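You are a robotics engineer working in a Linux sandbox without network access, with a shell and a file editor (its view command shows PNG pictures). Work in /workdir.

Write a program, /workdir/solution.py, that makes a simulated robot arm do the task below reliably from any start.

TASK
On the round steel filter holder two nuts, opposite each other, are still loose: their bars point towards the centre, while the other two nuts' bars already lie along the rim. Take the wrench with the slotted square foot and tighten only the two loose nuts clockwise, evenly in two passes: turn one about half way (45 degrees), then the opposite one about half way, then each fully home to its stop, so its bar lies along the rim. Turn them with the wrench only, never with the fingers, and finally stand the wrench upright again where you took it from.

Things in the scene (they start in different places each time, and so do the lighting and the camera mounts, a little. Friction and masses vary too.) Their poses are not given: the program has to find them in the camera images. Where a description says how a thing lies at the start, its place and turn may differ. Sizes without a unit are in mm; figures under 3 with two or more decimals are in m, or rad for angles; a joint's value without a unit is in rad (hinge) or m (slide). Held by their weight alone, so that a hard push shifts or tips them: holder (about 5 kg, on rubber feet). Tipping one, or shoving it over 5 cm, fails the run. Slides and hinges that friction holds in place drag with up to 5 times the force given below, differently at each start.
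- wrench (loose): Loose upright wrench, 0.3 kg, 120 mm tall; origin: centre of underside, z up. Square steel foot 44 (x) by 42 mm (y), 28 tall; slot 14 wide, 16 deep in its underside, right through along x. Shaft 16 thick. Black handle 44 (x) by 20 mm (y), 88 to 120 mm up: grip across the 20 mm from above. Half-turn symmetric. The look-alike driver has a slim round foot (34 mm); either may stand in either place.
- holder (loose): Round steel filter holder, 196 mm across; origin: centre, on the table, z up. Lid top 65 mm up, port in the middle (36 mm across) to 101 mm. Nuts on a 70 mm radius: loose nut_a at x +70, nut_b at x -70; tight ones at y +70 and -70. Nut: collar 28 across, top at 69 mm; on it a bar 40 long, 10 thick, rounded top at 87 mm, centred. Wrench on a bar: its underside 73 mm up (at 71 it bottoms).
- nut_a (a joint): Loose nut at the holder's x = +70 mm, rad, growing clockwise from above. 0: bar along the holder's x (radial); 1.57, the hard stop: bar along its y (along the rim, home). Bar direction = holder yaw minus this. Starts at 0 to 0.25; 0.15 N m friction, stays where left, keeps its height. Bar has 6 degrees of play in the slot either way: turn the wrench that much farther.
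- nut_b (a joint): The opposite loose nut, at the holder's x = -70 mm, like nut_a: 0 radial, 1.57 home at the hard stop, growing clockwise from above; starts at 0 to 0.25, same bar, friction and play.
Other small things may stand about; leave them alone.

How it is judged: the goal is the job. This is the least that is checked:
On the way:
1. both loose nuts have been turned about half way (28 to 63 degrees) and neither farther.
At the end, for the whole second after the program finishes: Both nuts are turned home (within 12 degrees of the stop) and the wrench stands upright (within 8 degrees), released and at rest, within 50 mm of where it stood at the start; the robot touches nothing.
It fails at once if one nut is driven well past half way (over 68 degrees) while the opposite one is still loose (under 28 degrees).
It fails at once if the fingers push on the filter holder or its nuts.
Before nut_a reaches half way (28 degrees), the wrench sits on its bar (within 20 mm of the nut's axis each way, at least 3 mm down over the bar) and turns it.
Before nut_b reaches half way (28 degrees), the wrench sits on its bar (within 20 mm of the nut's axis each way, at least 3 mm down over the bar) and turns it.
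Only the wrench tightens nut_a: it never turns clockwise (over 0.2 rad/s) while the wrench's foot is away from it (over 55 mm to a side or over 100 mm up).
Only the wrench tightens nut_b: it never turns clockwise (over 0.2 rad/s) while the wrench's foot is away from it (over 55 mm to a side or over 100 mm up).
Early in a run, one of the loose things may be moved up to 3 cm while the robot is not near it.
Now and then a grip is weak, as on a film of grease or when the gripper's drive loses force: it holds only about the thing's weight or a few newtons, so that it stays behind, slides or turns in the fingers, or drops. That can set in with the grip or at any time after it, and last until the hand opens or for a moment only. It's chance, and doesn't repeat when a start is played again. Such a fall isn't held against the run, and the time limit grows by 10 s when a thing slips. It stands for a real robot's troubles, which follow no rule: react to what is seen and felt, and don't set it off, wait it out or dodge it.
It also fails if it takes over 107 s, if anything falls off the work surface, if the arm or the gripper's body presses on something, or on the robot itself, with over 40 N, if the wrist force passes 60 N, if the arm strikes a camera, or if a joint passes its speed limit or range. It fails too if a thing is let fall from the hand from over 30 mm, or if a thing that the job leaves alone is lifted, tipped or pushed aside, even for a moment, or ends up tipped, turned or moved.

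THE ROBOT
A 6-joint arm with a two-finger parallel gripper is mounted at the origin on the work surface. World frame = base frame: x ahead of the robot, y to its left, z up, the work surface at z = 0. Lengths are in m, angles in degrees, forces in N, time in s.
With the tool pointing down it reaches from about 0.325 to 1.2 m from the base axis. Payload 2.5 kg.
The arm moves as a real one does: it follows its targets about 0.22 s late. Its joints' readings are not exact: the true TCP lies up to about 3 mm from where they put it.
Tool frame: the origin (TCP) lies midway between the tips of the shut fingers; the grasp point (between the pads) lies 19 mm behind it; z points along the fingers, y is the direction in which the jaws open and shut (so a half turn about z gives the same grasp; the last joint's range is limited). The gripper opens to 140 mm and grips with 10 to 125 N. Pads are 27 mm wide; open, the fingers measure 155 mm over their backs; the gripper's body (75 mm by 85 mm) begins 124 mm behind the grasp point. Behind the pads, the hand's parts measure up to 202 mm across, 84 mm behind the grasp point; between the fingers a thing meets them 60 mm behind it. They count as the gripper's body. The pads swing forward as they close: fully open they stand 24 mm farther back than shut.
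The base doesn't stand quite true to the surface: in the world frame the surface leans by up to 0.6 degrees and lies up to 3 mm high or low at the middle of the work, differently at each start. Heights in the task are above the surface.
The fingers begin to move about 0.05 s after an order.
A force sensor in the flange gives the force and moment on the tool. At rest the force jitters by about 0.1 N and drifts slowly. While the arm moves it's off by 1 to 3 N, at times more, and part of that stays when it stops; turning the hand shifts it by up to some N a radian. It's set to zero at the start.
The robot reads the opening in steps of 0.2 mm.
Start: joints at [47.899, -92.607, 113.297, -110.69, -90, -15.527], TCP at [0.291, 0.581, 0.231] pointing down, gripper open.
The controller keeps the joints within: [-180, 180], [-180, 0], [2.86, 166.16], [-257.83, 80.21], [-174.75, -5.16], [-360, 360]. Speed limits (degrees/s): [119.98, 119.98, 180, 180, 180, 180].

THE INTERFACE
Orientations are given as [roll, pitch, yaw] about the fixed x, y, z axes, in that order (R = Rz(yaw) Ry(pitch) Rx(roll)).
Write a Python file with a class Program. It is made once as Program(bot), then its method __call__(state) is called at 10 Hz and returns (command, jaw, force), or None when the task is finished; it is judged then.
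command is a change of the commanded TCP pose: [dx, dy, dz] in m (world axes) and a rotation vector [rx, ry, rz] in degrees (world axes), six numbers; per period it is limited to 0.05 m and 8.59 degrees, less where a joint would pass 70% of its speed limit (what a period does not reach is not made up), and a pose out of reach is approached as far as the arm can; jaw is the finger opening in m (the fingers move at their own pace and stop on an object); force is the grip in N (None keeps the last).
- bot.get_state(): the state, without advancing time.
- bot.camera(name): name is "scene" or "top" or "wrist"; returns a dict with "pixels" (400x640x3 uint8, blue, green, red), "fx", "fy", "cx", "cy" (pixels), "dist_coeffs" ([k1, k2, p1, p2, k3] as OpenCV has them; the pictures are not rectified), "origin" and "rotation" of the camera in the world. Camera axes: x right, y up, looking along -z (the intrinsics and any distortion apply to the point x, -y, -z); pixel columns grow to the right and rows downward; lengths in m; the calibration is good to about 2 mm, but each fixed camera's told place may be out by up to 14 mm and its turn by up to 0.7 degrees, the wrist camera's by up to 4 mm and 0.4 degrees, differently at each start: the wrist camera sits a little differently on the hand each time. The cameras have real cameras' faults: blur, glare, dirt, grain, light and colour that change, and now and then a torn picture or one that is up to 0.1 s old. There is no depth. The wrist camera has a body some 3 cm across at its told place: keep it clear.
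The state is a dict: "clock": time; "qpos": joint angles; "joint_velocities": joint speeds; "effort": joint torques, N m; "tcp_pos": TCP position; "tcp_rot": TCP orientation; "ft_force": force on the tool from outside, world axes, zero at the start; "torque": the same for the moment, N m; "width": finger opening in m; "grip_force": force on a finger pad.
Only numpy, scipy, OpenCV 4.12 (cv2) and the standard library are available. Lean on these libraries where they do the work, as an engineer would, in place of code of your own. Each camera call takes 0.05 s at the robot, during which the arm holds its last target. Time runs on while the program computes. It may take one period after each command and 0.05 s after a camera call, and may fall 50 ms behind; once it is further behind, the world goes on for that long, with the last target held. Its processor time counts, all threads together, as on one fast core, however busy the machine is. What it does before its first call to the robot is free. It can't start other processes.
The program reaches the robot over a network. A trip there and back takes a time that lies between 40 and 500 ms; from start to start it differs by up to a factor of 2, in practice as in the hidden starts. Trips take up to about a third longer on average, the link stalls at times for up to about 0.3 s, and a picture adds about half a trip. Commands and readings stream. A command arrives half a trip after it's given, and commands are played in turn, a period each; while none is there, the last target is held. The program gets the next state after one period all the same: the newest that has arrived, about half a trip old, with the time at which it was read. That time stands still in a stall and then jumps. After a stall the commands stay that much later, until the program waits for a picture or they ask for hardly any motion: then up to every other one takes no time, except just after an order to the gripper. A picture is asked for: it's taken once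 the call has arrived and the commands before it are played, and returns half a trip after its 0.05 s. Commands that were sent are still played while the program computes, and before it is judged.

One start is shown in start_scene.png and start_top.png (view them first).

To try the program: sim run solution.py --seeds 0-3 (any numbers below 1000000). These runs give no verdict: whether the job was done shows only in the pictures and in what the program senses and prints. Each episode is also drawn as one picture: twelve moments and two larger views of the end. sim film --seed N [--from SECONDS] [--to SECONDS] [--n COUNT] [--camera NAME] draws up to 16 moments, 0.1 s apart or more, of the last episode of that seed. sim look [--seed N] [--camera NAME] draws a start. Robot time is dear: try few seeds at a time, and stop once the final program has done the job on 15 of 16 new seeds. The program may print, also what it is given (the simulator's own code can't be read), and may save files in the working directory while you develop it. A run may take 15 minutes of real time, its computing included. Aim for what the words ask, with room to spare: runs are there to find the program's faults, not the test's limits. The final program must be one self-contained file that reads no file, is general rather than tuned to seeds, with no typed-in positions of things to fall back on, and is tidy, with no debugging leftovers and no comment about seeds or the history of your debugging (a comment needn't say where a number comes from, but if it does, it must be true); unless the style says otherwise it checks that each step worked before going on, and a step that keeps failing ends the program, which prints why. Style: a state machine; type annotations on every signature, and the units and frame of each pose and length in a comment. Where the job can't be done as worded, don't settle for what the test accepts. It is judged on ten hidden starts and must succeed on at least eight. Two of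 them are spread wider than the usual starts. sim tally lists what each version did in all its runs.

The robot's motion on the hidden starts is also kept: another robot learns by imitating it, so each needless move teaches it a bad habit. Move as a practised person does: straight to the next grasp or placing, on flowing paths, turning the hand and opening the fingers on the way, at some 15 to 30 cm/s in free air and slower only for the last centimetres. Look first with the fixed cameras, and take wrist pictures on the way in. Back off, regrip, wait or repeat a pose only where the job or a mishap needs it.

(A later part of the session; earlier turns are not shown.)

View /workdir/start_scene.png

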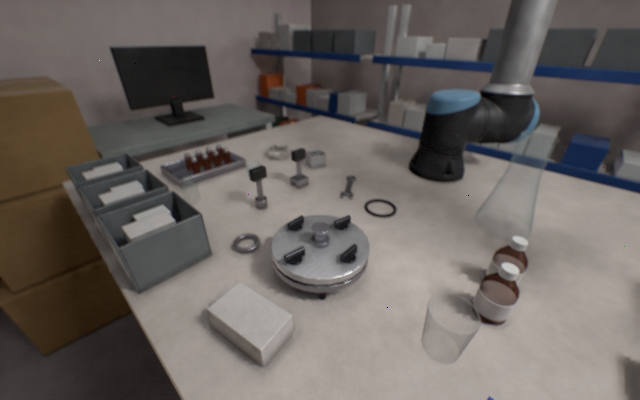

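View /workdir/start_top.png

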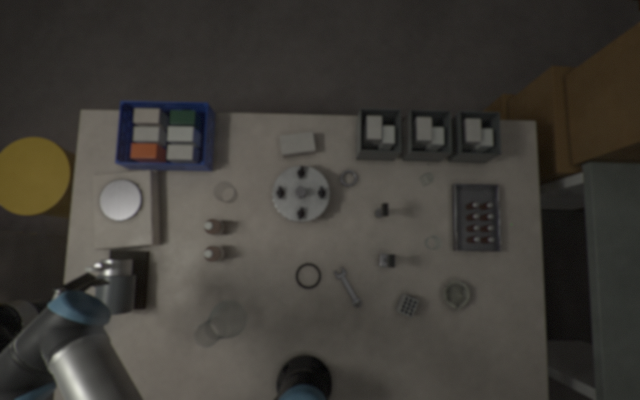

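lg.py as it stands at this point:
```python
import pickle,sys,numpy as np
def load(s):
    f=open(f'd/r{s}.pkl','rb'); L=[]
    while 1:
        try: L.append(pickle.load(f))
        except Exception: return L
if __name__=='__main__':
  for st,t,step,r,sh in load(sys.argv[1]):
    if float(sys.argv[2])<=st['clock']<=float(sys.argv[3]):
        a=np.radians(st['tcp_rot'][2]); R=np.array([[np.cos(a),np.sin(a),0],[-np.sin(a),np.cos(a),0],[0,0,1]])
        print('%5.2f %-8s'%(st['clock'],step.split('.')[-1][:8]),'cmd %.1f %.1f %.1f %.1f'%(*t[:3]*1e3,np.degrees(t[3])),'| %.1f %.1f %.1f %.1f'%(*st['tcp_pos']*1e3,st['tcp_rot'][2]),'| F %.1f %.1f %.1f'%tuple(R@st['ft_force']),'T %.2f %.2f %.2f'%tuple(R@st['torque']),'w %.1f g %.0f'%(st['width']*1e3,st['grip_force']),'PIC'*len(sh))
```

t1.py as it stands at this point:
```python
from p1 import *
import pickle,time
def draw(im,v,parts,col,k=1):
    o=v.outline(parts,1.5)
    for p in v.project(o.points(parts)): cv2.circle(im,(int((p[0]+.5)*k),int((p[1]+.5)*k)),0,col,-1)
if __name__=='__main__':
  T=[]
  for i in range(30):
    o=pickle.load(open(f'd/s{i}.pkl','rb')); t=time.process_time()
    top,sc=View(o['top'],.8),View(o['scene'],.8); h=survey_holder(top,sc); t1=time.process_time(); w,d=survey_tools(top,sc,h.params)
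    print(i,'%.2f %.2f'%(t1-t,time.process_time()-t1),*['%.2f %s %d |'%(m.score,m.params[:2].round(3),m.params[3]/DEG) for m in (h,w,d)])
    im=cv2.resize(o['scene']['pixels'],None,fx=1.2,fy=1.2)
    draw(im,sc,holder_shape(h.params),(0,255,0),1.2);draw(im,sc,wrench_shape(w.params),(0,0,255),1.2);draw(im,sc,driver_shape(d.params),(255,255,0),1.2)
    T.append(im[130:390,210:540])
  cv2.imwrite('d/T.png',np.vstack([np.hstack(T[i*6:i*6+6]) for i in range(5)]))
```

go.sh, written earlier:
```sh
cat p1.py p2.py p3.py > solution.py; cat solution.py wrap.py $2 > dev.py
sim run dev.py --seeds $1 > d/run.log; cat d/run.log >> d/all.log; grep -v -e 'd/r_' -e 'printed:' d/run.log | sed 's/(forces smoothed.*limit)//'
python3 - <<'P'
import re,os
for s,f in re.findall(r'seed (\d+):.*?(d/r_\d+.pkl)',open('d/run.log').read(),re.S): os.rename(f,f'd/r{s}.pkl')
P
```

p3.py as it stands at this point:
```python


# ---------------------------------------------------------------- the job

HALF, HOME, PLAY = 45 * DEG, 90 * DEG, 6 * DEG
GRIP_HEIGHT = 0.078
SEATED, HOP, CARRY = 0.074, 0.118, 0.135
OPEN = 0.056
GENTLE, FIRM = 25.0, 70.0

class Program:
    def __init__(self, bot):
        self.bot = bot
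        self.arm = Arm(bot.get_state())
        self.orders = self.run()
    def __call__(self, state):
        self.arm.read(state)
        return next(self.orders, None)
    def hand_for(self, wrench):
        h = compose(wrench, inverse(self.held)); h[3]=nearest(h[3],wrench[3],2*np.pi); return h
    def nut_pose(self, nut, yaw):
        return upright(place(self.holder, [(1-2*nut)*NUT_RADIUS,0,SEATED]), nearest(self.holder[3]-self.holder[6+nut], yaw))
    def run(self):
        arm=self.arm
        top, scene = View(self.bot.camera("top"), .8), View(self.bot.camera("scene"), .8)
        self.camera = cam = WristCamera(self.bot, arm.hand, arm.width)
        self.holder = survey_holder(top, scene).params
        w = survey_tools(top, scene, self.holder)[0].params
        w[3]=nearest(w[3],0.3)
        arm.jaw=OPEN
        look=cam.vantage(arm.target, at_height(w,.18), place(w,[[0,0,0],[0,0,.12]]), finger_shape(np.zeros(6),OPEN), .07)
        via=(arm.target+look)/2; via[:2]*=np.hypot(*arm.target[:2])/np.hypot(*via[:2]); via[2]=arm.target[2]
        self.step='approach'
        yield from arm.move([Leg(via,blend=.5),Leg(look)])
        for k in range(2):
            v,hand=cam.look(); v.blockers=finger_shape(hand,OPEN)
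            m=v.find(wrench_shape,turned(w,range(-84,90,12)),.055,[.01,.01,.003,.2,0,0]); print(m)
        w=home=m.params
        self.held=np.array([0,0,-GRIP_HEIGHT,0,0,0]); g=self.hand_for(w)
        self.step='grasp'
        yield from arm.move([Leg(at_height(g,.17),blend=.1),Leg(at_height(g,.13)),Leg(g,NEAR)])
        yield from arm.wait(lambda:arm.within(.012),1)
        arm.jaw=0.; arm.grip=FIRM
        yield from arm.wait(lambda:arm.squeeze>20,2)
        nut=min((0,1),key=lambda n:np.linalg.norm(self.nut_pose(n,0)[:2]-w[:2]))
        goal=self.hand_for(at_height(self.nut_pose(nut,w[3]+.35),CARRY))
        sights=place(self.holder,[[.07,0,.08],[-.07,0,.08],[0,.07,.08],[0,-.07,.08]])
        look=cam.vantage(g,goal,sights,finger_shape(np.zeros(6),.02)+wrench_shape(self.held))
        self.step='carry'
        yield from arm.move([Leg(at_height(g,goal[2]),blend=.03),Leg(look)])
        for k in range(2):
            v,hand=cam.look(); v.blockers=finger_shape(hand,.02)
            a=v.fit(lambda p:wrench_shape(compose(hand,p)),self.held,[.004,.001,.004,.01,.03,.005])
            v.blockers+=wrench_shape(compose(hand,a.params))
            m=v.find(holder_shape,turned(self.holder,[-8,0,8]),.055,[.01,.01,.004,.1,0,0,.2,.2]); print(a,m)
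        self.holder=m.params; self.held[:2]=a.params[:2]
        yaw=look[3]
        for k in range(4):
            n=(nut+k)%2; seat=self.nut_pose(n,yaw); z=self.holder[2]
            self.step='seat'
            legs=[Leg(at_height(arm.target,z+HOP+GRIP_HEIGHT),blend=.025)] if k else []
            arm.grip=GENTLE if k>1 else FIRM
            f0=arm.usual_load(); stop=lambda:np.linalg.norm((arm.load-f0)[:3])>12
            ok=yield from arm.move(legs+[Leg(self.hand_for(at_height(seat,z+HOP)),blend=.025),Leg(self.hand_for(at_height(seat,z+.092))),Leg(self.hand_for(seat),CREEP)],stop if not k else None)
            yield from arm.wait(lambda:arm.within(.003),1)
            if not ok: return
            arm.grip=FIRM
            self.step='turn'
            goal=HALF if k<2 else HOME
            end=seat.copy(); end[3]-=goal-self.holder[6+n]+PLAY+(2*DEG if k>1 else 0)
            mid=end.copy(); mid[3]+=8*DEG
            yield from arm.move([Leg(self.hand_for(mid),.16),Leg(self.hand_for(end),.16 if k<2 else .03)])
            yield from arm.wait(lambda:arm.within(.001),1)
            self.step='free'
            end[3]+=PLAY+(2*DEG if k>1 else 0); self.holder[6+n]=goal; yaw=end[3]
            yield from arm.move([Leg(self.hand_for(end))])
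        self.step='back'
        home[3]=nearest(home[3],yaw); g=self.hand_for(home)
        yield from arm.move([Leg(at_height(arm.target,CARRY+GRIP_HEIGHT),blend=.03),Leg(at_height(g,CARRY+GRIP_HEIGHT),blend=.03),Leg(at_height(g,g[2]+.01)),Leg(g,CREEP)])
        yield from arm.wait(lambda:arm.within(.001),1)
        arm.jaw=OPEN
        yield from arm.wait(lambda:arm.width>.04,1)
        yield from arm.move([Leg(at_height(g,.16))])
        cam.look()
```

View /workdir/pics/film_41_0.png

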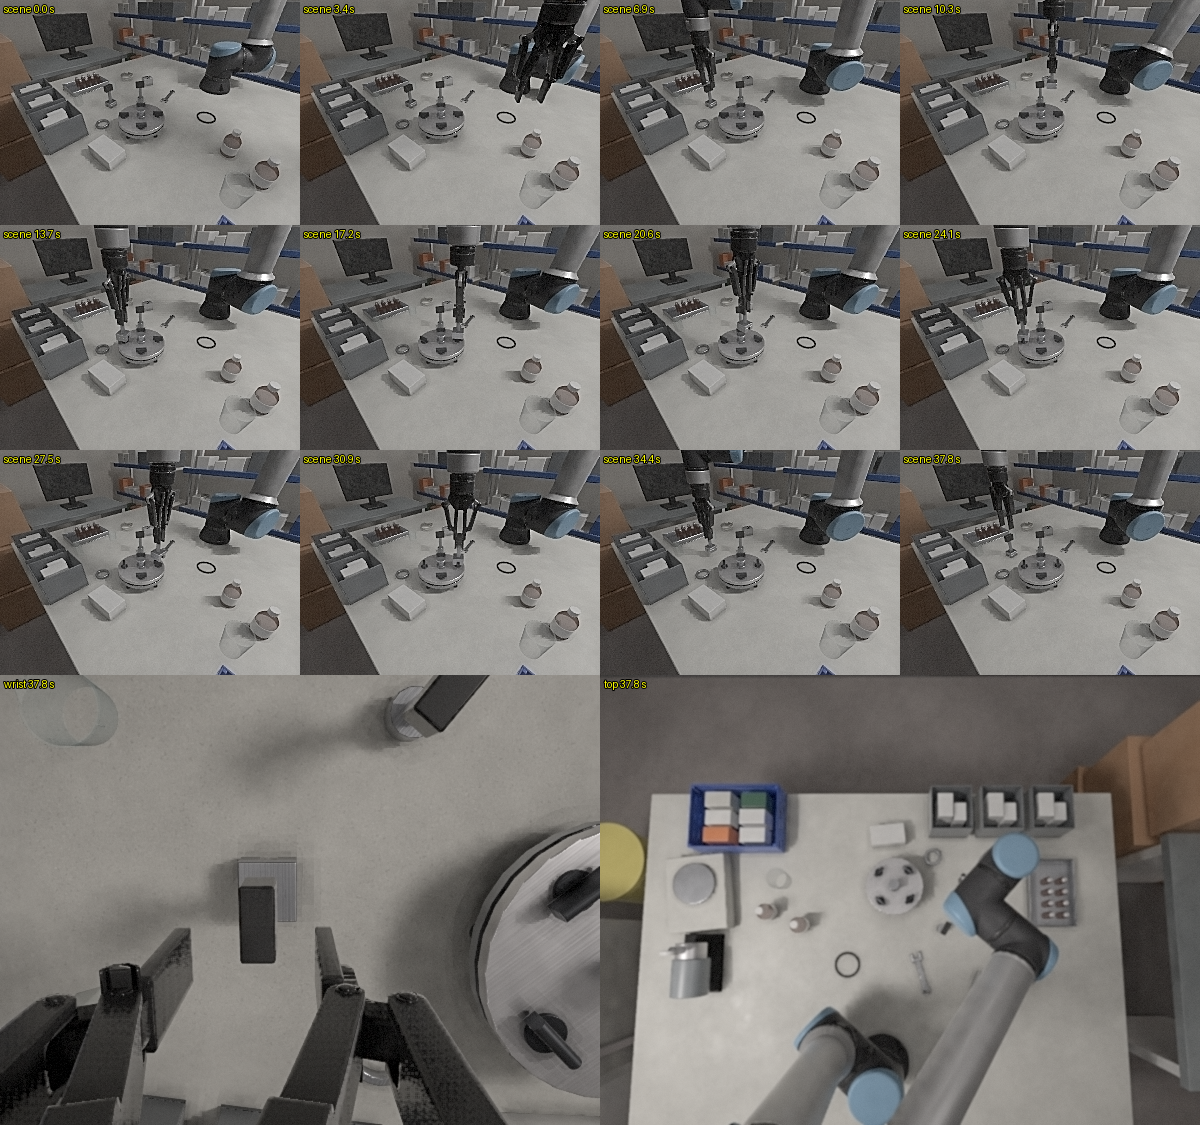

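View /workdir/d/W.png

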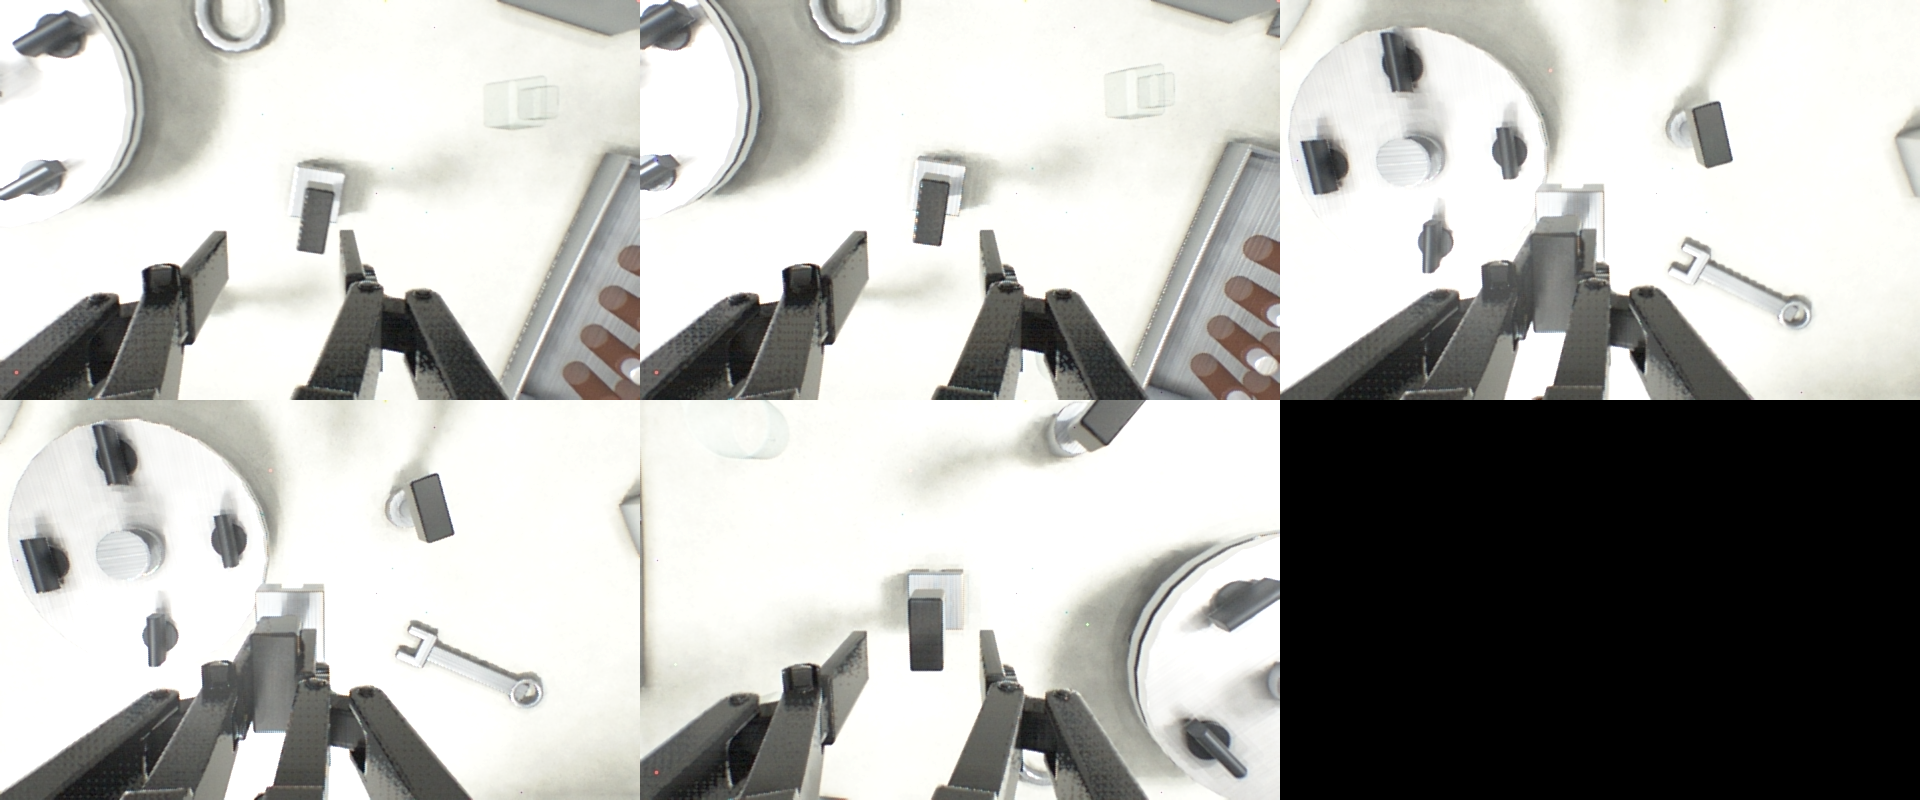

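```bash
cd /workdir; cp p3.py p3_first.py; python3 - <<'E'
s=open('p3.py').read()
s=s.replace("arm.jaw=0.; arm.grip=FIRM","arm.jaw=0.; arm.grip=GENTLE")
a=s.index("        for k in range(4):"); b=s.index("        self.step='back'")
s=s[:a]+'''        for k in range(3):
            n=(nut+k)%2; seat=self.nut_pose(n,yaw); z=self.holder[2]
            self.step='seat'
            legs=[Leg(at_height(arm.target,z+HOP+GRIP_HEIGHT),blend=.025)] if k else []
            if k==2: arm.grip=GENTLE; arm.jaw=.005
            yield from arm.move(legs+[Leg(self.hand_for(at_height(seat,z+HOP)),blend=.025),Leg(self.hand_for(at_height(seat,z+.106)))])
            cam.look()
            yield from arm.move([Leg(self.hand_for(at_height(seat,z+.079)),CREEP)])
            self.step='touch'; f0=arm.usual_load()
            yield from arm.move([Leg(self.hand_for(at_height(seat,z+.055)),.005)],lambda:arm.load[2]-f0[2]>7)
            zb=arm.hand[2]; print('bottom: vision z %.1f touch z %.1f held %.1f'%(z*1e3,(zb-GRIP_HEIGHT-.071)*1e3,a.params[2]*1e3),'grip',arm.squeeze)
            seat[2]=zb-GRIP_HEIGHT+.002
            yield arm.order(self.hand_for(seat))
            if k==1: arm.grip=FIRM
            self.step='turn'
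            goal=HALF if k<2 else HOME
            end=seat.copy(); end[3]-=goal-self.holder[6+n]+PLAY+(8*DEG if k>1 else 0)
            mid=end.copy(); mid[3]+=12*DEG
            yield from arm.move([Leg(self.hand_for(mid),.16),Leg(self.hand_for(end),.16 if k<2 else .02)],lambda:arm.load[5]-f0[5]>1.2)
            yield from arm.wait(lambda:arm.within(.003),1)
            print('torque',arm.load[5]-f0[5],'grip',arm.squeeze,arm.width)
            self.step='free'
            end[3]=seat[3]-goal+self.holder[6+n]; self.holder[6+n]=goal; yaw=end[3]
            yield from arm.move([Leg(self.hand_for(end))])
'''+s[b:]
open('p3.py','w').write(s)
E
bash go.sh 0-3; for s in 1 2; do python3 lg.py $s 0 99 | grep -B22 'free' | tail -27; done; python3 lg.py 1 0 99 | grep -m1 -B8 -A8 turn
```

```text
seed 0: ran (45.58 s, 0.67 s of it while the program computed)
  peaks : {'wrist_N': 22.33, 'joint_speed': 0.33}
    Match(score=0.7664976119995117, params=array([ 0.5939, -0.2928, -0.0069,  0.1639,  0.    ,  0.    ]))
    Match(score=0.7705889344215393, params=array([ 0.5936, -0.2925, -0.0074,  0.1631,  0.    ,  0.    ]))
    Match(score=0.43868938088417053, params=array([ 0.0002,  0.0003, -0.078 , -0.0005, -0.0066,  0.004 ])) Match(score=0.8050841689109802, params=array([ 0.6006, -0.0438,  0.0041,  2.4221,  0.    ,  0.    ,  0.1955,  0.0154]))
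    Match(score=0.4484727382659912, params=array([ 0.0003,  0.0003, -0.0777, -0.0018, -0.0065,  0.0043])) Match(score=0.801866352558136, params=array([ 0.6008, -0.044 ,  0.0043,  2.4224,  0.    ,  0.    ,  0.1811,  0.0141]))
    bottom: vision z 4.3 touch z -5.5 held -77.7 grip 25.47126531600952
    torque 0.16495651130892233 grip 24.701988101005554 0.019539
    bottom: vision z 4.3 touch z -4.7 held -77.7 grip 25.876002609729767
    torque 0.23807645007426692 grip 68.91964673995972 0.018704
    bottom: vision z 4.3 touch z -5.4 held -77.7 grip 70.28939366340637
    torque 1.5467682752285399 grip 72.1679575005328 0.018704
seed 1: ran (44.17 s, 0.72 s of it while the program computed)
  peaks : {'wrist_N': 17.3, 'joint_speed': 0.31}
    Match(score=0.5675712823867798, params=array([ 0.5793, -0.3615, -0.0036,  0.0715,  0.    ,  0.    ]))
    Match(score=0.571991503238678, params=array([ 0.5841, -0.3618, -0.0062,  0.0734,  0.    ,  0.    ]))
    Match(score=0.45548662543296814, params=array([-0.002 ,  0.0002, -0.0809, -0.0029,  0.0014,  0.0017])) Match(score=0.7945942878723145, params=array([0.5886, 0.0452, 0.0005, 0.7241, 0.    , 0.    , 0.2025, 0.0666]))
    Match(score=0.4855535626411438, params=array([-0.0015,  0.0002, -0.0804, -0.0027, -0.009 ,  0.0025])) Match(score=0.7756677865982056, params=array([0.5888, 0.045 , 0.0002, 0.7198, 0.    , 0.    , 0.1967, 0.087 ]))
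    bottom: vision z 0.2 touch z -5.4 held -80.4 grip 26.23052716255188
    torque 0.6435340651415464 grip 27.993423342704773 0.019539
    bottom: vision z 0.2 touch z -6.7 held -80.4 grip 26.471736431121826
    torque 0.47849047586618415 grip 69.97139096260071 0.018536999999999998
    bottom: vision z 0.2 touch z -5.3 held -80.4 grip 71.09416723251343
    torque 1.403506223711968 grip 72.00882181517085 0.018536999999999998
seed 2: ran (39.96 s, 0.73 s of it while the program computed)
  peaks : {'wrist_N': 18.77, 'joint_speed': 0.27}
    Match(score=0.5911968946456909, params=array([ 0.6191, -0.3147, -0.0016, -0.4925,  0.    ,  0.    ]))
    Match(score=0.6692875027656555, params=array([ 0.6224, -0.3163, -0.0031, -0.4735,  0.    ,  0.    ]))
    Match(score=0.4376433789730072, params=array([-0.002 , -0.0001, -0.086 ,  0.0009, -0.013 , -0.0015])) Match(score=0.7508876919746399, params=array([ 0.5897, -0.0396, -0.0012,  2.6237,  0.    ,  0.    ,  0.1079,  0.1656]))
    Match(score=0.4691419005393982, params=array([-0.0021, -0.0001, -0.0866,  0.0009, -0.0141, -0.0017])) Match(score=0.762874186038971, params=array([ 0.5901, -0.0399, -0.0001,  2.6218,  0.    ,  0.    ,  0.1106,  0.1667]))
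    bottom: vision z -0.1 touch z -0.6 held -86.6 grip 25.99990725517273
    torque 0.6292224862770387 grip 24.832033216953278 0.019372
    bottom: vision z -0.1 touch z 0.1 held -86.6 grip 25.832746624946594
    torque 0.4833130991670778 grip 69.85943913459778 0.018203
    bottom: vision z -0.1 touch z -0.4 held -86.6 grip 71.613450050354
    torque 1.5146335423137047 grip 70.92808477292465 0.018203
seed 3: ran (42.08 s, 0.68 s of it while the program computed)
  peaks : {'wrist_N': 17.35, 'joint_speed': 0.33}
    Match(score=0.6764546632766724, params=array([ 0.7223, -0.4027, -0.0021, -0.2566,  0.    ,  0.    ]))
    Match(score=0.7537654042243958, params=array([ 0.7222, -0.4021, -0.0003, -0.2382,  0.    ,  0.    ]))
    Match(score=0.4710758626461029, params=array([ 0.0016, -0.0017, -0.0745, -0.0079, -0.0122, -0.0011])) Match(score=0.7837262153625488, params=array([ 0.6188, -0.1085,  0.0023,  0.2481,  0.    ,  0.    ,  0.1412,  0.1953]))
    Match(score=0.500237226486206, params=array([ 0.001 , -0.001 , -0.0797,  0.005 , -0.0207,  0.0012])) Match(score=0.7991938591003418, params=array([ 0.6195, -0.109 ,  0.0032,  0.2454,  0.    ,  0.    ,  0.147 ,  0.1835]))
    bottom: vision z 3.2 touch z 0.7 held -79.7 grip 28.525873124599457
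    torque 0.6642045043349726 grip 29.12193864583969 0.019205
    bottom: vision z 3.2 touch z -0.5 held -79.7 grip 28.633280396461487
    torque 0.6994324058946686 grip 70.8520545553256 0.018036
    bottom: vision z 3.2 touch z 0.8 held -79.7 grip 71.82950377464294
    torque 1.4304240914015136 grip 71.55668019925429 0.018036
seed 0 drawn, picture: /workdir/pics/film_45_0.png
seed 1 drawn, picture: /workdir/pics/film_45_1.png
seed 2 drawn, picture: /workdir/pics/film_45_2.png
seed 3 drawn, picture: /workdir/pics/film_45_3.png
4 run
34.78 turn     cmd 536.9 -2.4 145.7 -51.3 | 536.8 -1.4 145.2 -36.0 | F -10.0 2.7 -6.3 T 2.71 0.92 0.63 w 18.5 g 69 
34.89 turn     cmd 536.9 -2.4 145.7 -51.9 | 536.7 -1.5 145.2 -40.5 | F -9.9 2.6 -6.9 T 2.82 1.19 0.61 w 18.5 g 69 
34.99 turn     cmd 536.9 -2.5 145.7 -52.4 | 536.7 -1.5 145.2 -44.4 | F -11.0 2.3 -5.2 T 2.90 1.42 0.61 w 18.5 g 69 
35.09 turn     cmd 536.9 -2.5 145.7 -52.9 | 536.7 -1.5 145.2 -47.4 | F -11.7 3.1 -5.5 T 2.94 1.61 0.59 w 18.5 g 69 
35.19 turn     cmd 536.9 -2.5 145.7 -53.5 | 536.7 -1.6 145.2 -49.4 | F -12.3 2.5 -6.0 T 2.97 1.75 0.58 w 18.5 g 69 
35.29 turn     cmd 536.9 -2.5 145.7 -54.0 | 536.6 -1.6 145.2 -50.7 | F -12.5 2.4 -6.4 T 2.96 1.81 0.57 w 18.5 g 69 
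35.39 turn     cmd 536.9 -2.5 145.7 -54.5 | 536.6 -1.6 145.2 -51.6 | F -12.8 2.5 -6.3 T 2.96 1.89 0.56 w 18.5 g 69 
35.49 turn     cmd 536.9 -2.5 145.7 -55.1 | 536.6 -1.6 145.2 -52.2 | F -12.6 2.0 -5.6 T 2.96 1.91 0.55 w 18.5 g 69 
35.59 turn     cmd 536.8 -2.5 145.7 -55.6 | 536.6 -1.6 145.2 -52.8 | F -12.9 1.9 -6.1 T 2.97 1.94 0.56 w 18.5 g 69 
35.69 turn     cmd 536.8 -2.5 145.7 -56.1 | 536.6 -1.6 145.2 -53.4 | F -12.8 2.4 -5.6 T 2.98 1.97 0.57 w 18.5 g 69 
35.79 turn     cmd 536.8 -2.5 145.7 -56.7 | 536.6 -1.6 145.2 -53.9 | F -13.0 1.9 -5.5 T 2.99 1.99 0.56 w 18.5 g 69 
35.89 turn     cmd 536.8 -2.5 145.7 -57.2 | 536.6 -1.6 145.3 -54.5 | F -13.3 1.8 -5.6 T 2.97 2.00 0.56 w 18.5 g 69 
35.98 turn     cmd 536.8 -2.5 145.7 -57.7 | 536.6 -1.6 145.2 -55.0 | F -13.4 1.8 -4.9 T 2.96 2.02 0.57 w 18.5 g 69 
36.08 turn     cmd 536.8 -2.5 145.7 -58.3 | 536.6 -1.6 145.2 -55.5 | F -13.1 1.9 -5.8 T 2.97 2.05 0.55 w 18.5 g 69 
36.19 turn     cmd 536.8 -2.5 145.7 -58.8 | 536.6 -1.7 145.3 -56.1 | F -13.5 1.6 -5.7 T 2.98 2.08 0.56 w 18.5 g 69 
36.29 turn     cmd 536.8 -2.5 145.7 -59.3 | 536.6 -1.6 145.2 -56.6 | F -13.7 2.1 -5.6 T 2.95 2.06 0.69 w 18.5 g 70 
36.39 turn     cmd 536.7 -2.5 145.7 -59.9 | 536.6 -1.7 145.2 -57.1 | F -12.3 1.7 -5.8 T 2.95 2.01 0.87 w 18.5 g 70 
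36.48 turn     cmd 536.7 -2.5 145.7 -60.4 | 536.5 -1.7 145.2 -57.6 | F -12.7 1.6 -6.4 T 2.92 1.96 1.03 w 18.5 g 70 
36.59 turn     cmd 536.7 -2.5 145.7 -60.4 | 536.5 -1.7 145.3 -58.2 | F -12.6 1.2 -6.8 T 2.88 1.92 1.22 w 18.5 g 71 
36.68 turn     cmd 536.7 -2.5 145.7 -60.4 | 536.4 -1.7 145.2 -58.7 | F -13.8 -1.0 -3.6 T 1.93 2.49 1.21 w 18.5 g 71 
36.79 turn     cmd 536.7 -2.5 145.7 -60.4 | 536.3 -1.7 145.2 -59.3 | F -14.4 -1.9 -3.7 T 1.56 2.73 1.34 w 18.5 g 72 
36.89 free     cmd 536.7 -2.5 145.7 -59.7 | 536.2 -1.7 145.2 -59.8 | F -15.3 -3.5 -2.0 T 1.10 3.00 1.37 w 18.5 g 72 
36.99 free     cmd 536.8 -2.5 145.7 -57.8 | 536.2 -1.7 145.2 -60.1 | F -15.4 -3.5 -1.4 T 0.92 3.12 1.42 w 18.5 g 72 
37.09 free     cmd 536.9 -2.5 145.7 -54.6 | 536.1 -1.7 145.1 -60.2 | F -15.3 -3.9 -0.8 T 0.81 3.21 1.43 w 18.5 g 72 
37.18 free     cmd 536.9 -2.4 145.7 -51.3 | 536.2 -1.7 145.2 -60.2 | F -15.8 -3.6 -1.1 T 0.79 3.22 1.39 w 18.5 g 72 
37.28 free     cmd 537.0 -2.4 145.7 -49.4 | 536.2 -1.7 145.1 -59.9 | F -15.8 -3.4 -1.4 T 0.94 3.23 1.21 w 18.5 g 71 
37.38 free     cmd 537.0 -2.4 145.7 -48.8 | 536.2 -1.7 145.2 -58.9 | F -15.7 -1.5 -2.9 T 1.19 2.97 0.62 w 18.5 g 70 
30.91 turn     cmd 649.8 -76.5 150.6 -122.9 | 650.2 -76.4 150.3 -110.5 | F -1.0 0.7 -7.4 T 1.74 0.72 0.65 w 18.2 g 70 
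31.01 turn     cmd 649.8 -76.5 150.6 -123.4 | 650.1 -76.4 150.3 -114.5 | F -1.5 0.4 -7.4 T 1.85 0.95 0.65 w 18.2 g 70 
31.10 turn     cmd 649.8 -76.5 150.6 -123.9 | 650.1 -76.4 150.3 -117.5 | F -2.0 0.6 -8.2 T 1.94 1.14 0.64 w 18.2 g 70 
31.21 turn     cmd 649.8 -76.5 150.6 -124.5 | 650.0 -76.4 150.4 -120.0 | F -2.3 1.1 -7.4 T 1.97 1.28 0.63 w 18.2 g 70 
31.31 turn     cmd 649.7 -76.5 150.6 -125.0 | 650.0 -76.4 150.4 -121.4 | F -2.7 1.1 -7.6 T 1.97 1.37 0.61 w 18.2 g 70 
31.40 turn     cmd 649.7 -76.5 150.6 -125.5 | 649.9 -76.3 150.4 -122.3 | F -3.4 0.7 -8.4 T 1.99 1.42 0.62 w 18.2 g 70 
31.51 turn     cmd 649.7 -76.5 150.6 -126.1 | 649.9 -76.3 150.4 -123.1 | F -3.4 0.9 -8.3 T 2.01 1.47 0.63 w 18.2 g 70 
31.60 turn     cmd 649.7 -76.5 150.6 -126.6 | 649.9 -76.3 150.4 -123.7 | F -3.1 0.9 -8.4 T 1.97 1.47 0.62 w 18.2 g 70 
31.70 turn     cmd 649.7 -76.4 150.6 -127.1 | 649.9 -76.3 150.4 -124.3 | F -3.3 0.5 -7.7 T 1.98 1.50 0.62 w 18.2 g 70 
31.80 turn     cmd 649.7 -76.4 150.6 -127.7 | 649.9 -76.3 150.4 -124.8 | F -3.3 1.0 -8.1 T 2.00 1.54 0.62 w 18.2 g 70 
31.90 turn     cmd 649.6 -76.4 150.6 -128.2 | 649.9 -76.3 150.4 -125.3 | F -3.4 0.3 -7.8 T 1.94 1.53 0.62 w 18.2 g 70 
32.01 turn     cmd 649.6 -76.4 150.6 -128.7 | 649.9 -76.3 150.4 -125.9 | F -3.3 0.1 -8.0 T 1.98 1.56 0.62 w 18.2 g 70 
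32.11 turn     cmd 649.6 -76.4 150.6 -129.3 | 649.8 -76.2 150.4 -126.5 | F -3.0 0.9 -8.5 T 1.98 1.61 0.62 w 18.2 g 70 
32.20 turn     cmd 649.6 -76.4 150.6 -129.8 | 649.8 -76.3 150.4 -126.9 | F -3.3 0.2 -8.0 T 1.94 1.62 0.62 w 18.2 g 70 
32.31 turn     cmd 649.6 -76.4 150.6 -130.3 | 649.9 -76.3 150.4 -127.5 | F -3.8 0.7 -7.7 T 1.95 1.64 0.72 w 18.2 g 70 
32.40 turn     cmd 649.6 -76.4 150.6 -130.9 | 649.8 -76.2 150.5 -128.0 | F -3.1 0.7 -8.2 T 1.98 1.65 0.90 w 18.2 g 70 
32.48 turn     cmd 649.5 -76.4 150.6 -131.4 | 649.8 -76.2 150.5 -128.4 | F -2.8 0.2 -7.6 T 1.99 1.64 1.04 w 18.2 g 70 
32.61 turn     cmd 649.5 -76.3 150.6 -131.9 | 649.7 -76.3 150.4 -129.1 | F -0.4 0.3 -6.9 T 1.87 0.75 1.17 w 18.2 g 70 
32.70 turn     cmd 649.5 -76.3 150.6 -131.9 | 649.7 -76.3 150.4 -129.6 | F -0.1 0.1 -6.8 T 1.86 0.48 1.26 w 18.2 g 70 
32.80 turn     cmd 649.5 -76.3 150.6 -131.9 | 649.6 -76.4 150.4 -130.1 | F 0.8 0.4 -6.3 T 1.83 0.04 1.35 w 18.2 g 70 
32.91 turn     cmd 649.5 -76.3 150.6 -131.9 | 649.5 -76.5 150.4 -130.7 | F 2.1 0.1 -6.3 T 1.82 -0.41 1.44 w 18.2 g 71 
33.01 free     cmd 649.6 -76.4 150.6 -131.3 | 649.5 -76.5 150.4 -131.2 | F 2.9 0.7 -6.0 T 1.81 -0.83 1.51 w 18.2 g 71 
33.11 free     cmd 649.6 -76.4 150.6 -129.2 | 649.4 -76.6 150.4 -131.6 | F 3.5 0.2 -5.4 T 1.80 -1.10 1.57 w 18.2 g 71 
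33.20 free     cmd 649.7 -76.5 150.6 -125.9 | 649.4 -76.6 150.4 -131.8 | F 3.8 0.3 -5.7 T 1.83 -1.15 1.58 w 18.2 g 71 
33.31 free     cmd 649.8 -76.5 150.6 -122.5 | 649.4 -76.7 150.4 -131.8 | F 4.2 0.3 -5.6 T 1.80 -1.22 1.58 w 18.2 g 71 
33.40 free     cmd 649.9 -76.6 150.6 -120.5 | 649.4 -76.6 150.4 -131.6 | F 4.2 0.1 -5.8 T 1.78 -1.25 1.43 w 18.2 g 71 
33.51 free     cmd 649.9 -76.6 150.6 -119.8 | 649.4 -76.7 150.4 -130.7 | F 4.0 -0.7 -4.8 T 1.40 -1.34 0.83 w 18.2 g 70 
15.84 touch    cmd 537.4 -0.4 144.5 36.3 | 537.1 -0.4 146.7 36.3 | F -2.8 0.8 -3.9 T 0.01 0.03 0.00 w 19.5 g 25 
15.94 touch    cmd 537.4 -0.4 144.0 36.3 | 537.2 -0.4 146.1 36.3 | F -2.6 0.8 -3.6 T 0.01 0.03 0.00 w 19.5 g 25 
16.03 touch    cmd 537.4 -0.4 143.5 36.3 | 537.1 -0.3 145.7 36.3 | F -3.5 1.2 -3.6 T 0.01 0.03 0.00 w 19.5 g 25 
16.12 touch    cmd 537.4 -0.4 143.0 36.3 | 537.1 -0.3 145.2 36.3 | F -3.0 0.8 -3.6 T 0.00 0.03 -0.01 w 19.5 g 25 
16.23 touch    cmd 537.4 -0.4 142.5 36.3 | 537.1 -0.3 144.7 36.3 | F -2.9 1.0 -3.3 T 0.01 0.03 -0.00 w 19.5 g 25 
16.33 touch    cmd 537.4 -0.4 142.0 36.3 | 537.1 -0.3 144.2 36.3 | F -2.6 0.9 -3.3 T 0.00 0.02 -0.00 w 19.5 g 25 
16.44 touch    cmd 537.4 -0.4 141.5 36.3 | 537.2 -0.4 143.8 36.3 | F -3.1 1.3 0.8 T 0.20 0.17 0.00 w 19.5 g 26 
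16.54 touch    cmd 537.4 -0.4 145.6 36.3 | 537.5 -0.5 143.6 36.3 | F -3.7 1.9 5.6 T 0.41 0.37 0.00 w 19.5 g 26 
16.64 turn     cmd 537.4 -0.5 145.6 35.5 | 537.8 -0.6 143.5 36.3 | F -3.7 2.3 10.4 T 0.63 0.57 0.01 w 19.5 g 27 
16.74 turn     cmd 537.5 -0.5 145.6 33.3 | 538.1 -0.7 143.4 36.3 | F -4.4 3.1 15.4 T 0.84 0.79 0.01 w 19.5 g 27 
16.84 turn     cmd 537.5 -0.6 145.6 29.7 | 538.3 -0.8 143.4 36.3 | F -4.1 2.2 12.3 T 0.57 0.63 0.01 w 19.5 g 27 
16.93 turn     cmd 537.5 -0.7 145.6 25.6 | 537.7 -0.6 143.9 36.2 | F -2.3 0.6 -1.8 T -0.07 -0.01 0.00 w 19.5 g 25 
17.03 turn     cmd 537.5 -0.8 145.6 21.5 | 537.2 -0.4 144.3 35.8 | F -2.4 0.4 -3.3 T 0.02 0.03 0.00 w 19.5 g 25 
17.14 turn     cmd 537.5 -0.9 145.6 17.4 | 537.2 -0.4 144.9 34.5 | F -2.5 1.3 -3.6 T -0.00 0.03 0.01 w 19.5 g 25 
17.24 turn     cmd 537.6 -1.0 145.6 13.3 | 537.2 -0.5 145.2 32.1 | F -2.7 0.5 -4.4 T -0.00 0.03 0.00 w 19.5 g 25 
17.34 turn     cmd 537.6 -1.1 145.6 9.1 | 537.2 -0.5 145.2 29.0 | F -3.5 0.2 -5.6 T 0.06 0.13 0.69 w 19.5 g 28 
17.44 turn     cmd 537.6 -1.2 145.6 5.0 | 537.1 -0.6 145.2 25.3 | F -3.5 1.1 -3.8 T 0.17 0.04 0.71 w 19.5 g 28 
Traceback (most recent call last):
  File "/workdir/lg.py", line 11, in <module>
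    print('%5.2f %-8s'%(st['clock'],step.split('.')[-1][:8]),'cmd %.1f %.1f %.1f %.1f'%(*t[:3]*1e3,np.degrees(t[3])),'| %.1f %.1f %.1f %.1f'%(*st['tcp_pos']*1e3,st['tcp_rot'][2]),'| F %.1f %.1f %.1f'%tuple(R@st['ft_force']),'T %.2f %.2f %.2f'%tuple(R@st['torque']),'w %.1f g %.0f'%(st['width']*1e3,st['grip_force']),'PIC'*len(sh))
    ~~~~~^^^^^^^^^^^^^^^^^^^^^^^^^^^^^^^^^^^^^^^^^^^^^^^^^^^^^^^^^^^^^^^^^^^^^^^^^^^^^^^^^^^^^^^^^^^^^^^^^^^^^^^^^^^^^^^^^^^^^^^^^^^^^^^^^^^^^^^^^^^^^^^^^^^^^^^^^^^^^^^^^^^^^^^^^^^^^^^^^^^^^^^^^^^^^^^^^^^^^^^^^^^^^^^^^^^^^^^^^^^^^^^^^^^^^^^^^^^^^^^^^^^^^^^^^^^^^^^^^^^^^^^^^^^^^^^^^^^^^^^^^^^^^^^^^^^^^^^^^^^^^^^^^^^^^^^^^^^^^^^^^
BrokenPipeError: [Errno 32] Broken pipe
```

```bash
cd /workdir; for s in 0 1 2 3; do cp d/r$s.pkl d/rx$s.pkl; done; cat p1.py p2.py > lib.py; cat > t3.py <<'E'
from lib import *
from lg import load
from t1 import draw
np.set_printoptions(precision=1,suppress=True,linewidth=200)
class B:
    def __init__(s,L): s.q=[c for l in L for c in l[4] if c['name']=='wrist']
    def camera(s,n): s.last=s.q.pop(0); return s.last
def start(s):
    L=load(s); b=B(L); a=Arm(L[0][0]); return b,WristCamera(b,a.hand,a.width)
def zoom(b,v,parts,c=(285,255),k=4):
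    im=b.last['pixels']; im=(255*(im/im[170:340,220:350].max())**.7).clip(0,255).astype('u1'); im=cv2.resize(im,None,fx=k,fy=k,interpolation=cv2.INTER_CUBIC); draw(im,v,parts,(0,0,255),k)
    x,y=int(c[0]),int(c[1]); return im[(y-90)*k:(y+90)*k,(x-60)*k:(x+60)*k]
if __name__=='__main__':
  T=[];U=[]
  for s,z,tz in zip(range(4),(-68.9,-73.1,-78.2,-76.2),(2.4,-.6,-2.6,2.2)):
    b,cam=start(f'x{s}'); cam.look(); v,hand=cam.look(); v.blockers=finger_shape(hand,.056)
    m=v.find(wrench_shape,turned(at_height(hand,tz/1e3),range(-24,25,12)),.05,[.01,.01,0,.2,0,0]); U.append(zoom(b,v,wrench_shape(m.params),(300,200)))
    cam.look(); v,hand=cam.look(); v.blockers=finger_shape(hand,.02)[1:2]
    a=v.fit(lambda p:wrench_shape(compose(hand,p)),np.r_[0,0,z/1e3,0,0,0],[.004,.001,0,.01,.03,.005]); print(a.score,a.params*1e3)
    T.append(zoom(b,v,wrench_shape(compose(hand,a.params))))
  cv2.imwrite('d/W.png',np.vstack([np.hstack(T),np.hstack(U)]))
E
python3 t3.py
```

View /workdir/d/W.png

```text
0.4703916907310486 [  1.8   0.2 -68.9  -4.7  -4.4   4.5]
0.5304050445556641 [ -1.3   0.  -73.1  -2.5  26.5   2.2]
0.46793729066848755 [ -0.9  -0.1 -78.2   3.1   7.   -1.6]
0.5014359354972839 [  1.3  -1.4 -76.2  10.9  -0.8  -8. ]
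```

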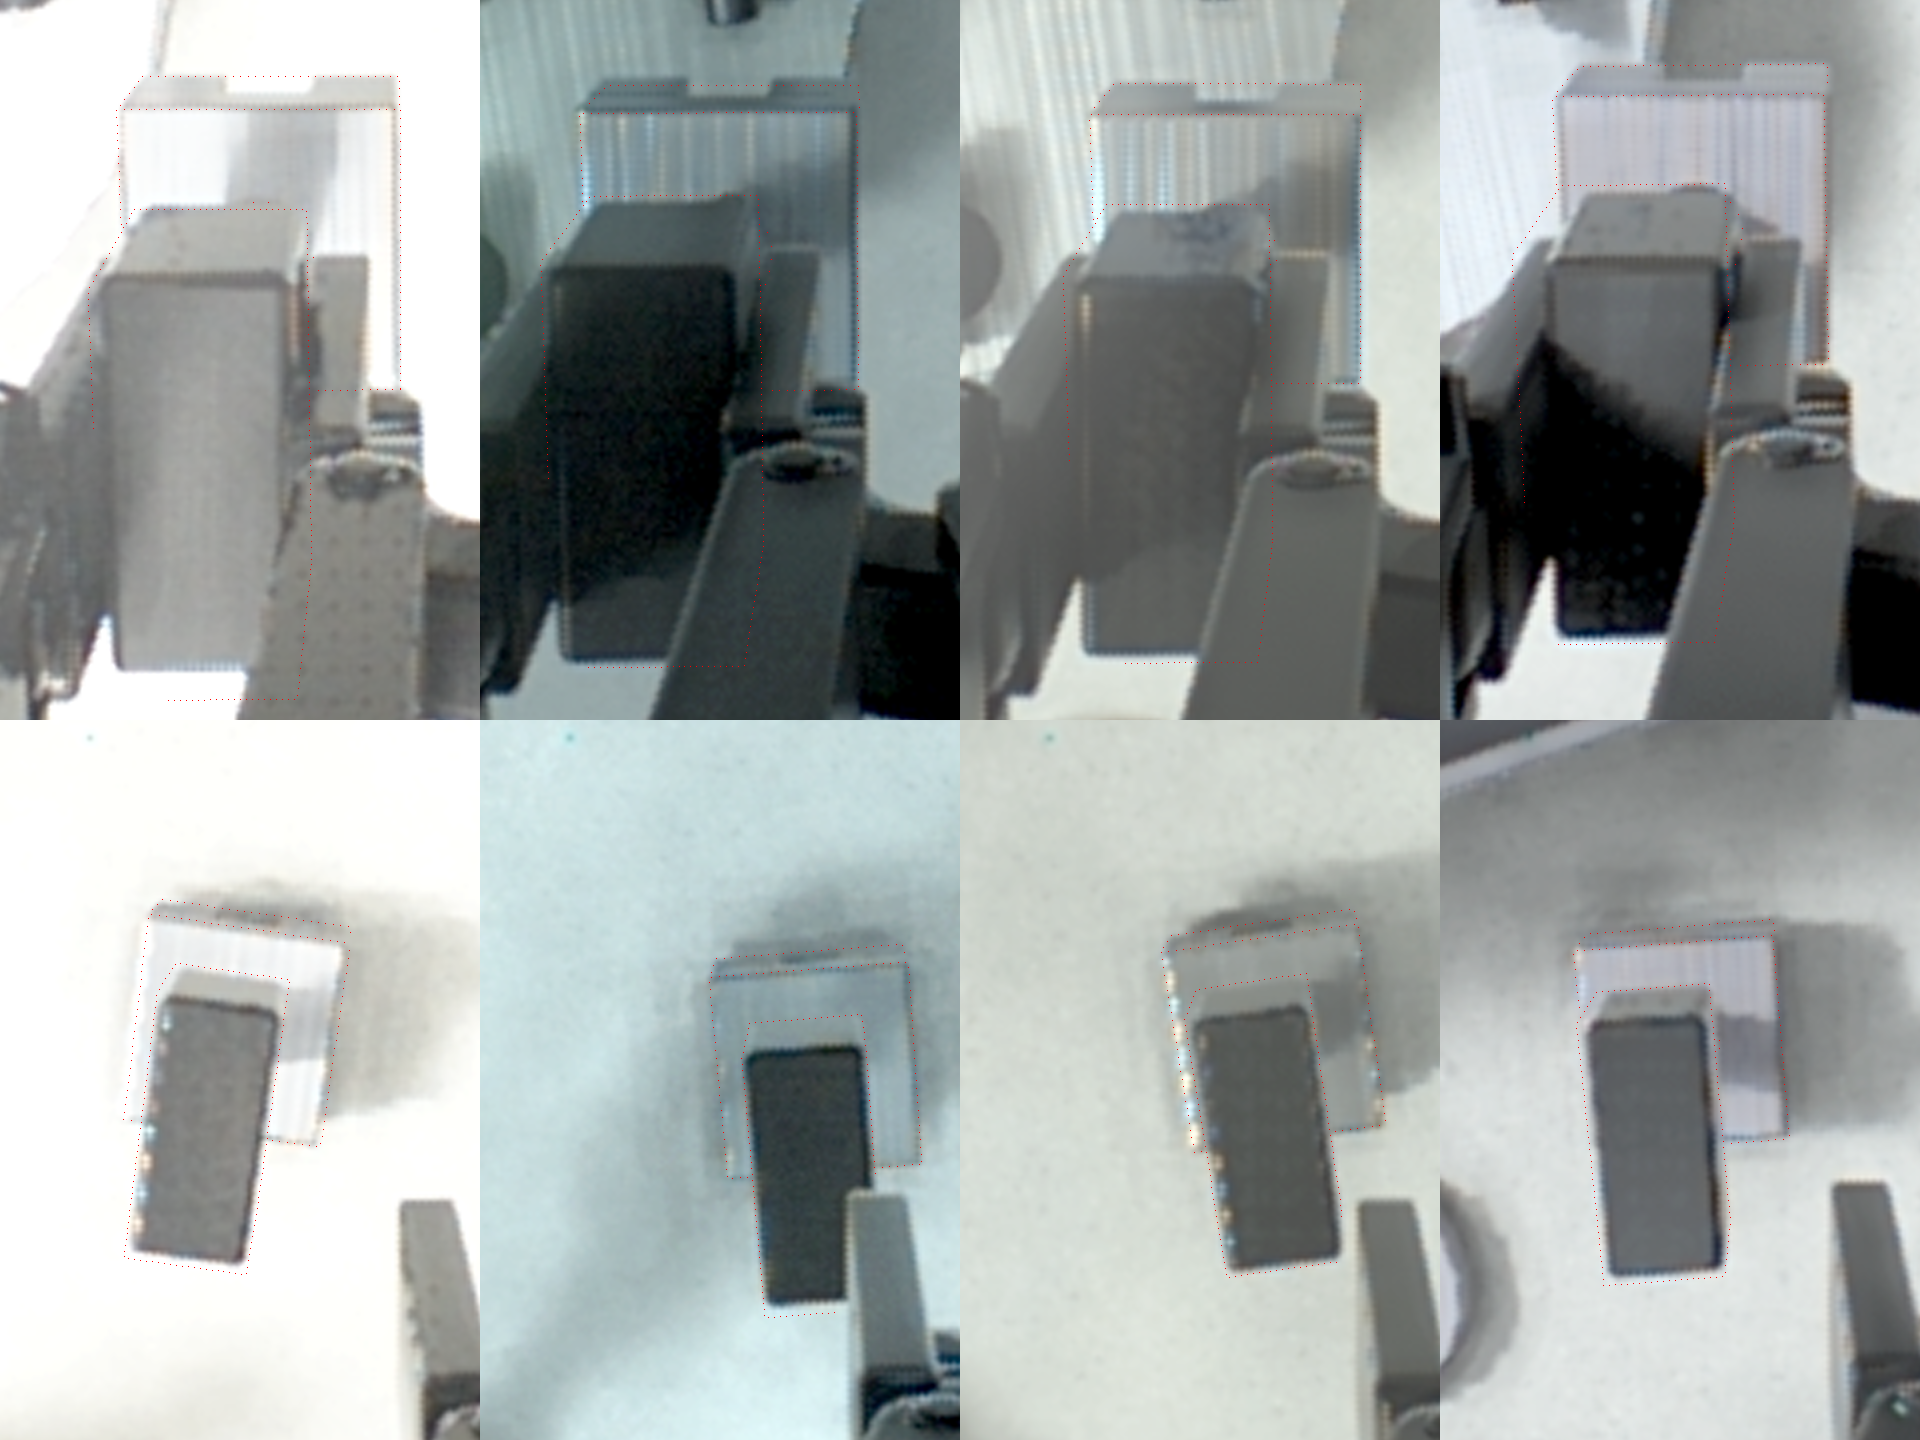

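```bash
cd /workdir; export OMP_NUM_THREADS=1 OPENBLAS_NUM_THREADS=1; cat > t4.py <<'E'
from t3 import *
import lib
for e,ef in ((.0010,.0004),(.0014,.0008),(.0018,.0012)):
  lib.WRENCH=[Part(box(.044-e,.02-e,.12,.12),False,1.),Part(box(.044-e,.02-e,.088,.12),True,.8),SHAFT,Part(box(.044-ef,.042-ef,.028,.028),False,.8),Part(box(.044-ef,.042-ef,0,.028),False,.6)]
  print(e,ef)
  for s,z,tz in zip(range(4),(-68.9,-73.1,-78.2,-76.2),(2.4,-.6,-2.6,2.2)):
    b,cam=start(f'x{s}'); o=[]
    for k in range(2):
        v,hand=cam.look(); v.blockers=finger_shape(hand,.056)
        m=v.find(wrench_shape,turned(at_height(hand,0),range(-24,25,12)),.05,[.01,.01,.003,.2,0,0]); o.append('%.2f/%.2f %s'%(m.score,v.fit(driver_shape,m.params,[.01,.01,.003,.2,0,0]).score,m.params[:4]*1e3))
    print(s,tz,*o)
    o=[]
    for k in range(5):
        v,hand=cam.look(); v.blockers=finger_shape(hand,.02)[::2]
        a=v.fit(lambda p:wrench_shape(compose(hand,p)),np.r_[0,0,-.075,0,0,0],[.004,.001,.005,.01,.03,.003]); o.append('%.2f %s'%(a.score,np.r_[a.params[:3]*1e3,a.params[4]/DEG]))
    print('    ',z,*o)
E
python3 t4.py
```

```text
0.001 0.0004
0 2.4 0.77/0.68 [ 594.3 -292.7   -5.9  162.9] 0.76/0.68 [ 595.9 -292.5   -0.2  162.6]
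     -68.9 0.54 [  0.4   0.1 -76.5   0.4] 0.56 [  0.3   0.1 -77.6   0.4] 0.48 [  1.6   0.2 -72.3   0.5] 0.55 [  0.4   0.2 -78.1  -0.6] 0.50 [  1.9   0.7 -72.9   0.3]
1 -0.6 0.55/0.48 [ 586.5 -360.9   -0.3   71. ] 0.60/0.48 [ 586.5 -361.8    1.3   74.1]
     -73.1 0.53 [ -1.7  -0.2 -76.5   1.4] 0.55 [ -1.7  -0.2 -76.5   1.3] 0.53 [ -1.7  -0.2 -76.1   1.4] 0.50 [ -1.   -0.2 -71.1   1.7] 0.48 [  0.9  -0.1 -69.7   1.1]
2 -2.6 0.67/0.60 [ 623.2 -316.9   -0.2 -491.9] 0.72/0.58 [ 623.1 -317.3    0.4 -479.7]
     -78.2 0.46 [ -2.1  -0.3 -85.    0.2] 0.49 [ -2.2  -0.3 -85.3   0.3] 0.44 [ -1.   -0.2 -76.8   0.8] 0.42 [ -2.   -0.3 -81.6   0.7] 0.48 [  0.   -0.1 -75.2   0.6]
3 2.2 0.70/0.64 [ 722.7 -402.9   -0.3 -256.9] 0.76/0.54 [ 723.6 -403.5    3.6 -241.9]
     -76.2 0.51 [  2.   -2.  -66.7   1. ] 0.50 [  1.3  -1.4 -76.3   0.1] 0.49 [  2.   -2.1 -70.5   0.5] 0.51 [  1.8  -2.1 -70.6   0.6] 0.50 [  1.   -1.9 -72.8   0.7]
0.0014 0.0008
0 2.4 0.78/0.68 [ 594.7 -292.7   -3.8  162.9] 0.77/0.67 [ 596.6 -292.6    2.4  164.2]
     -68.9 0.54 [  1.   -0.1 -74.9   0.5] 0.56 [  0.8  -0.1 -75.7   0.5] 0.47 [  1.8  -0.1 -71.9   0.5] 0.54 [  0.9   0.  -75.6  -0.4] 0.50 [  2.5   0.5 -70.6   0.4]
1 -0.6 0.55/0.49 [ 587.3 -360.8    2.8   72.7] 0.59/0.47 [ 587.2 -361.8    4.    69.7]
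     -73.1 0.53 [ -1.   -0.4 -73.4   1.5] 0.54 [ -1.   -0.4 -73.7   1.5] 0.53 [ -1.2  -0.4 -73.9   1.5] 0.50 [ -0.3  -0.4 -68.4   1.9] 0.48 [  1.5  -0.4 -67.    1.2]
2 -2.6 0.68/0.60 [ 623.7 -317.2    2.7 -490.3] 0.73/0.55 [ 623.5 -317.8    2.7 -475.6]
     -78.2 0.47 [ -1.5  -0.5 -82.8   0.3] 0.49 [ -1.6  -0.5 -82.9   0.4] 0.44 [ -0.5  -0.4 -74.7   1. ] 0.43 [ -2.   -0.5 -82.6   0.6] 0.50 [  0.7  -0.3 -72.2   0.7]
3 2.2 0.69/0.64 [ 723.4 -403.2    2.7 -258.6] 0.77/0.54 [ 723.9 -403.6    5.3 -239.1]
     -76.2 0.51 [  2.5  -2.2 -65.    1.1] 0.51 [  2.   -1.7 -73.6   0.3] 0.49 [  2.4  -2.1 -70.3   0.5] 0.52 [  2.3  -2.2 -69.4   0.6] 0.50 [  1.5  -2.1 -70.9   0.8]
0.0018 0.0012
0 2.4 0.77/0.68 [ 595.3 -292.6   -1.3  162.8] 0.79/0.67 [ 597.1 -292.8    4.4  160.2]
     -68.9 0.54 [  1.6  -0.3 -72.4   0.6] 0.55 [  1.5  -0.3 -72.5   0.6] 0.55 [  1.5  -0.2 -74.4   0.4] 0.53 [  1.5  -0.2 -73.9  -0.3] 0.51 [  2.9   0.4 -69.1   0.5]
1 -0.6 0.56/0.49 [ 588.1 -360.7    5.9   75. ] 0.61/0.48 [ 587.7 -361.6    5.8   71.2]
     -73.1 0.54 [ -0.4  -0.7 -70.7   1.7] 0.55 [ -0.5  -0.6 -71.6   1.6] 0.52 [ -0.5  -0.6 -71.1   1.7] 0.51 [ -0.   -0.7 -68.    1.9] 0.48 [  1.8  -0.6 -66.2   1.3]
2 -2.6 0.67/0.56 [ 624.3 -317.5    5.8 -489.4] 0.75/0.54 [ 623.7 -318.2    4.4 -474.1]
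     -78.2 0.48 [ -1.   -0.6 -80.7   0.5] 0.49 [ -1.   -0.7 -80.3   0.6] 0.43 [  0.1  -0.6 -72.4   1.1] 0.44 [ -1.5  -0.7 -80.8   0.7] 0.48 [  1.3  -0.5 -69.9   0.9]
3 2.2 0.69/0.61 [ 724.3 -403.5    6.7 -262.4] 0.78/0.54 [ 723.2 -402.9    2.9 -241.7]
     -76.2 0.50 [  3.   -2.5 -62.7   1.3] 0.50 [  2.4  -1.8 -71.8   0.4] 0.48 [  2.1  -1.5 -72.2   0.5] 0.51 [  2.1  -1.6 -72.7   0.3] 0.51 [  1.9  -2.2 -69.4   0.9]
```

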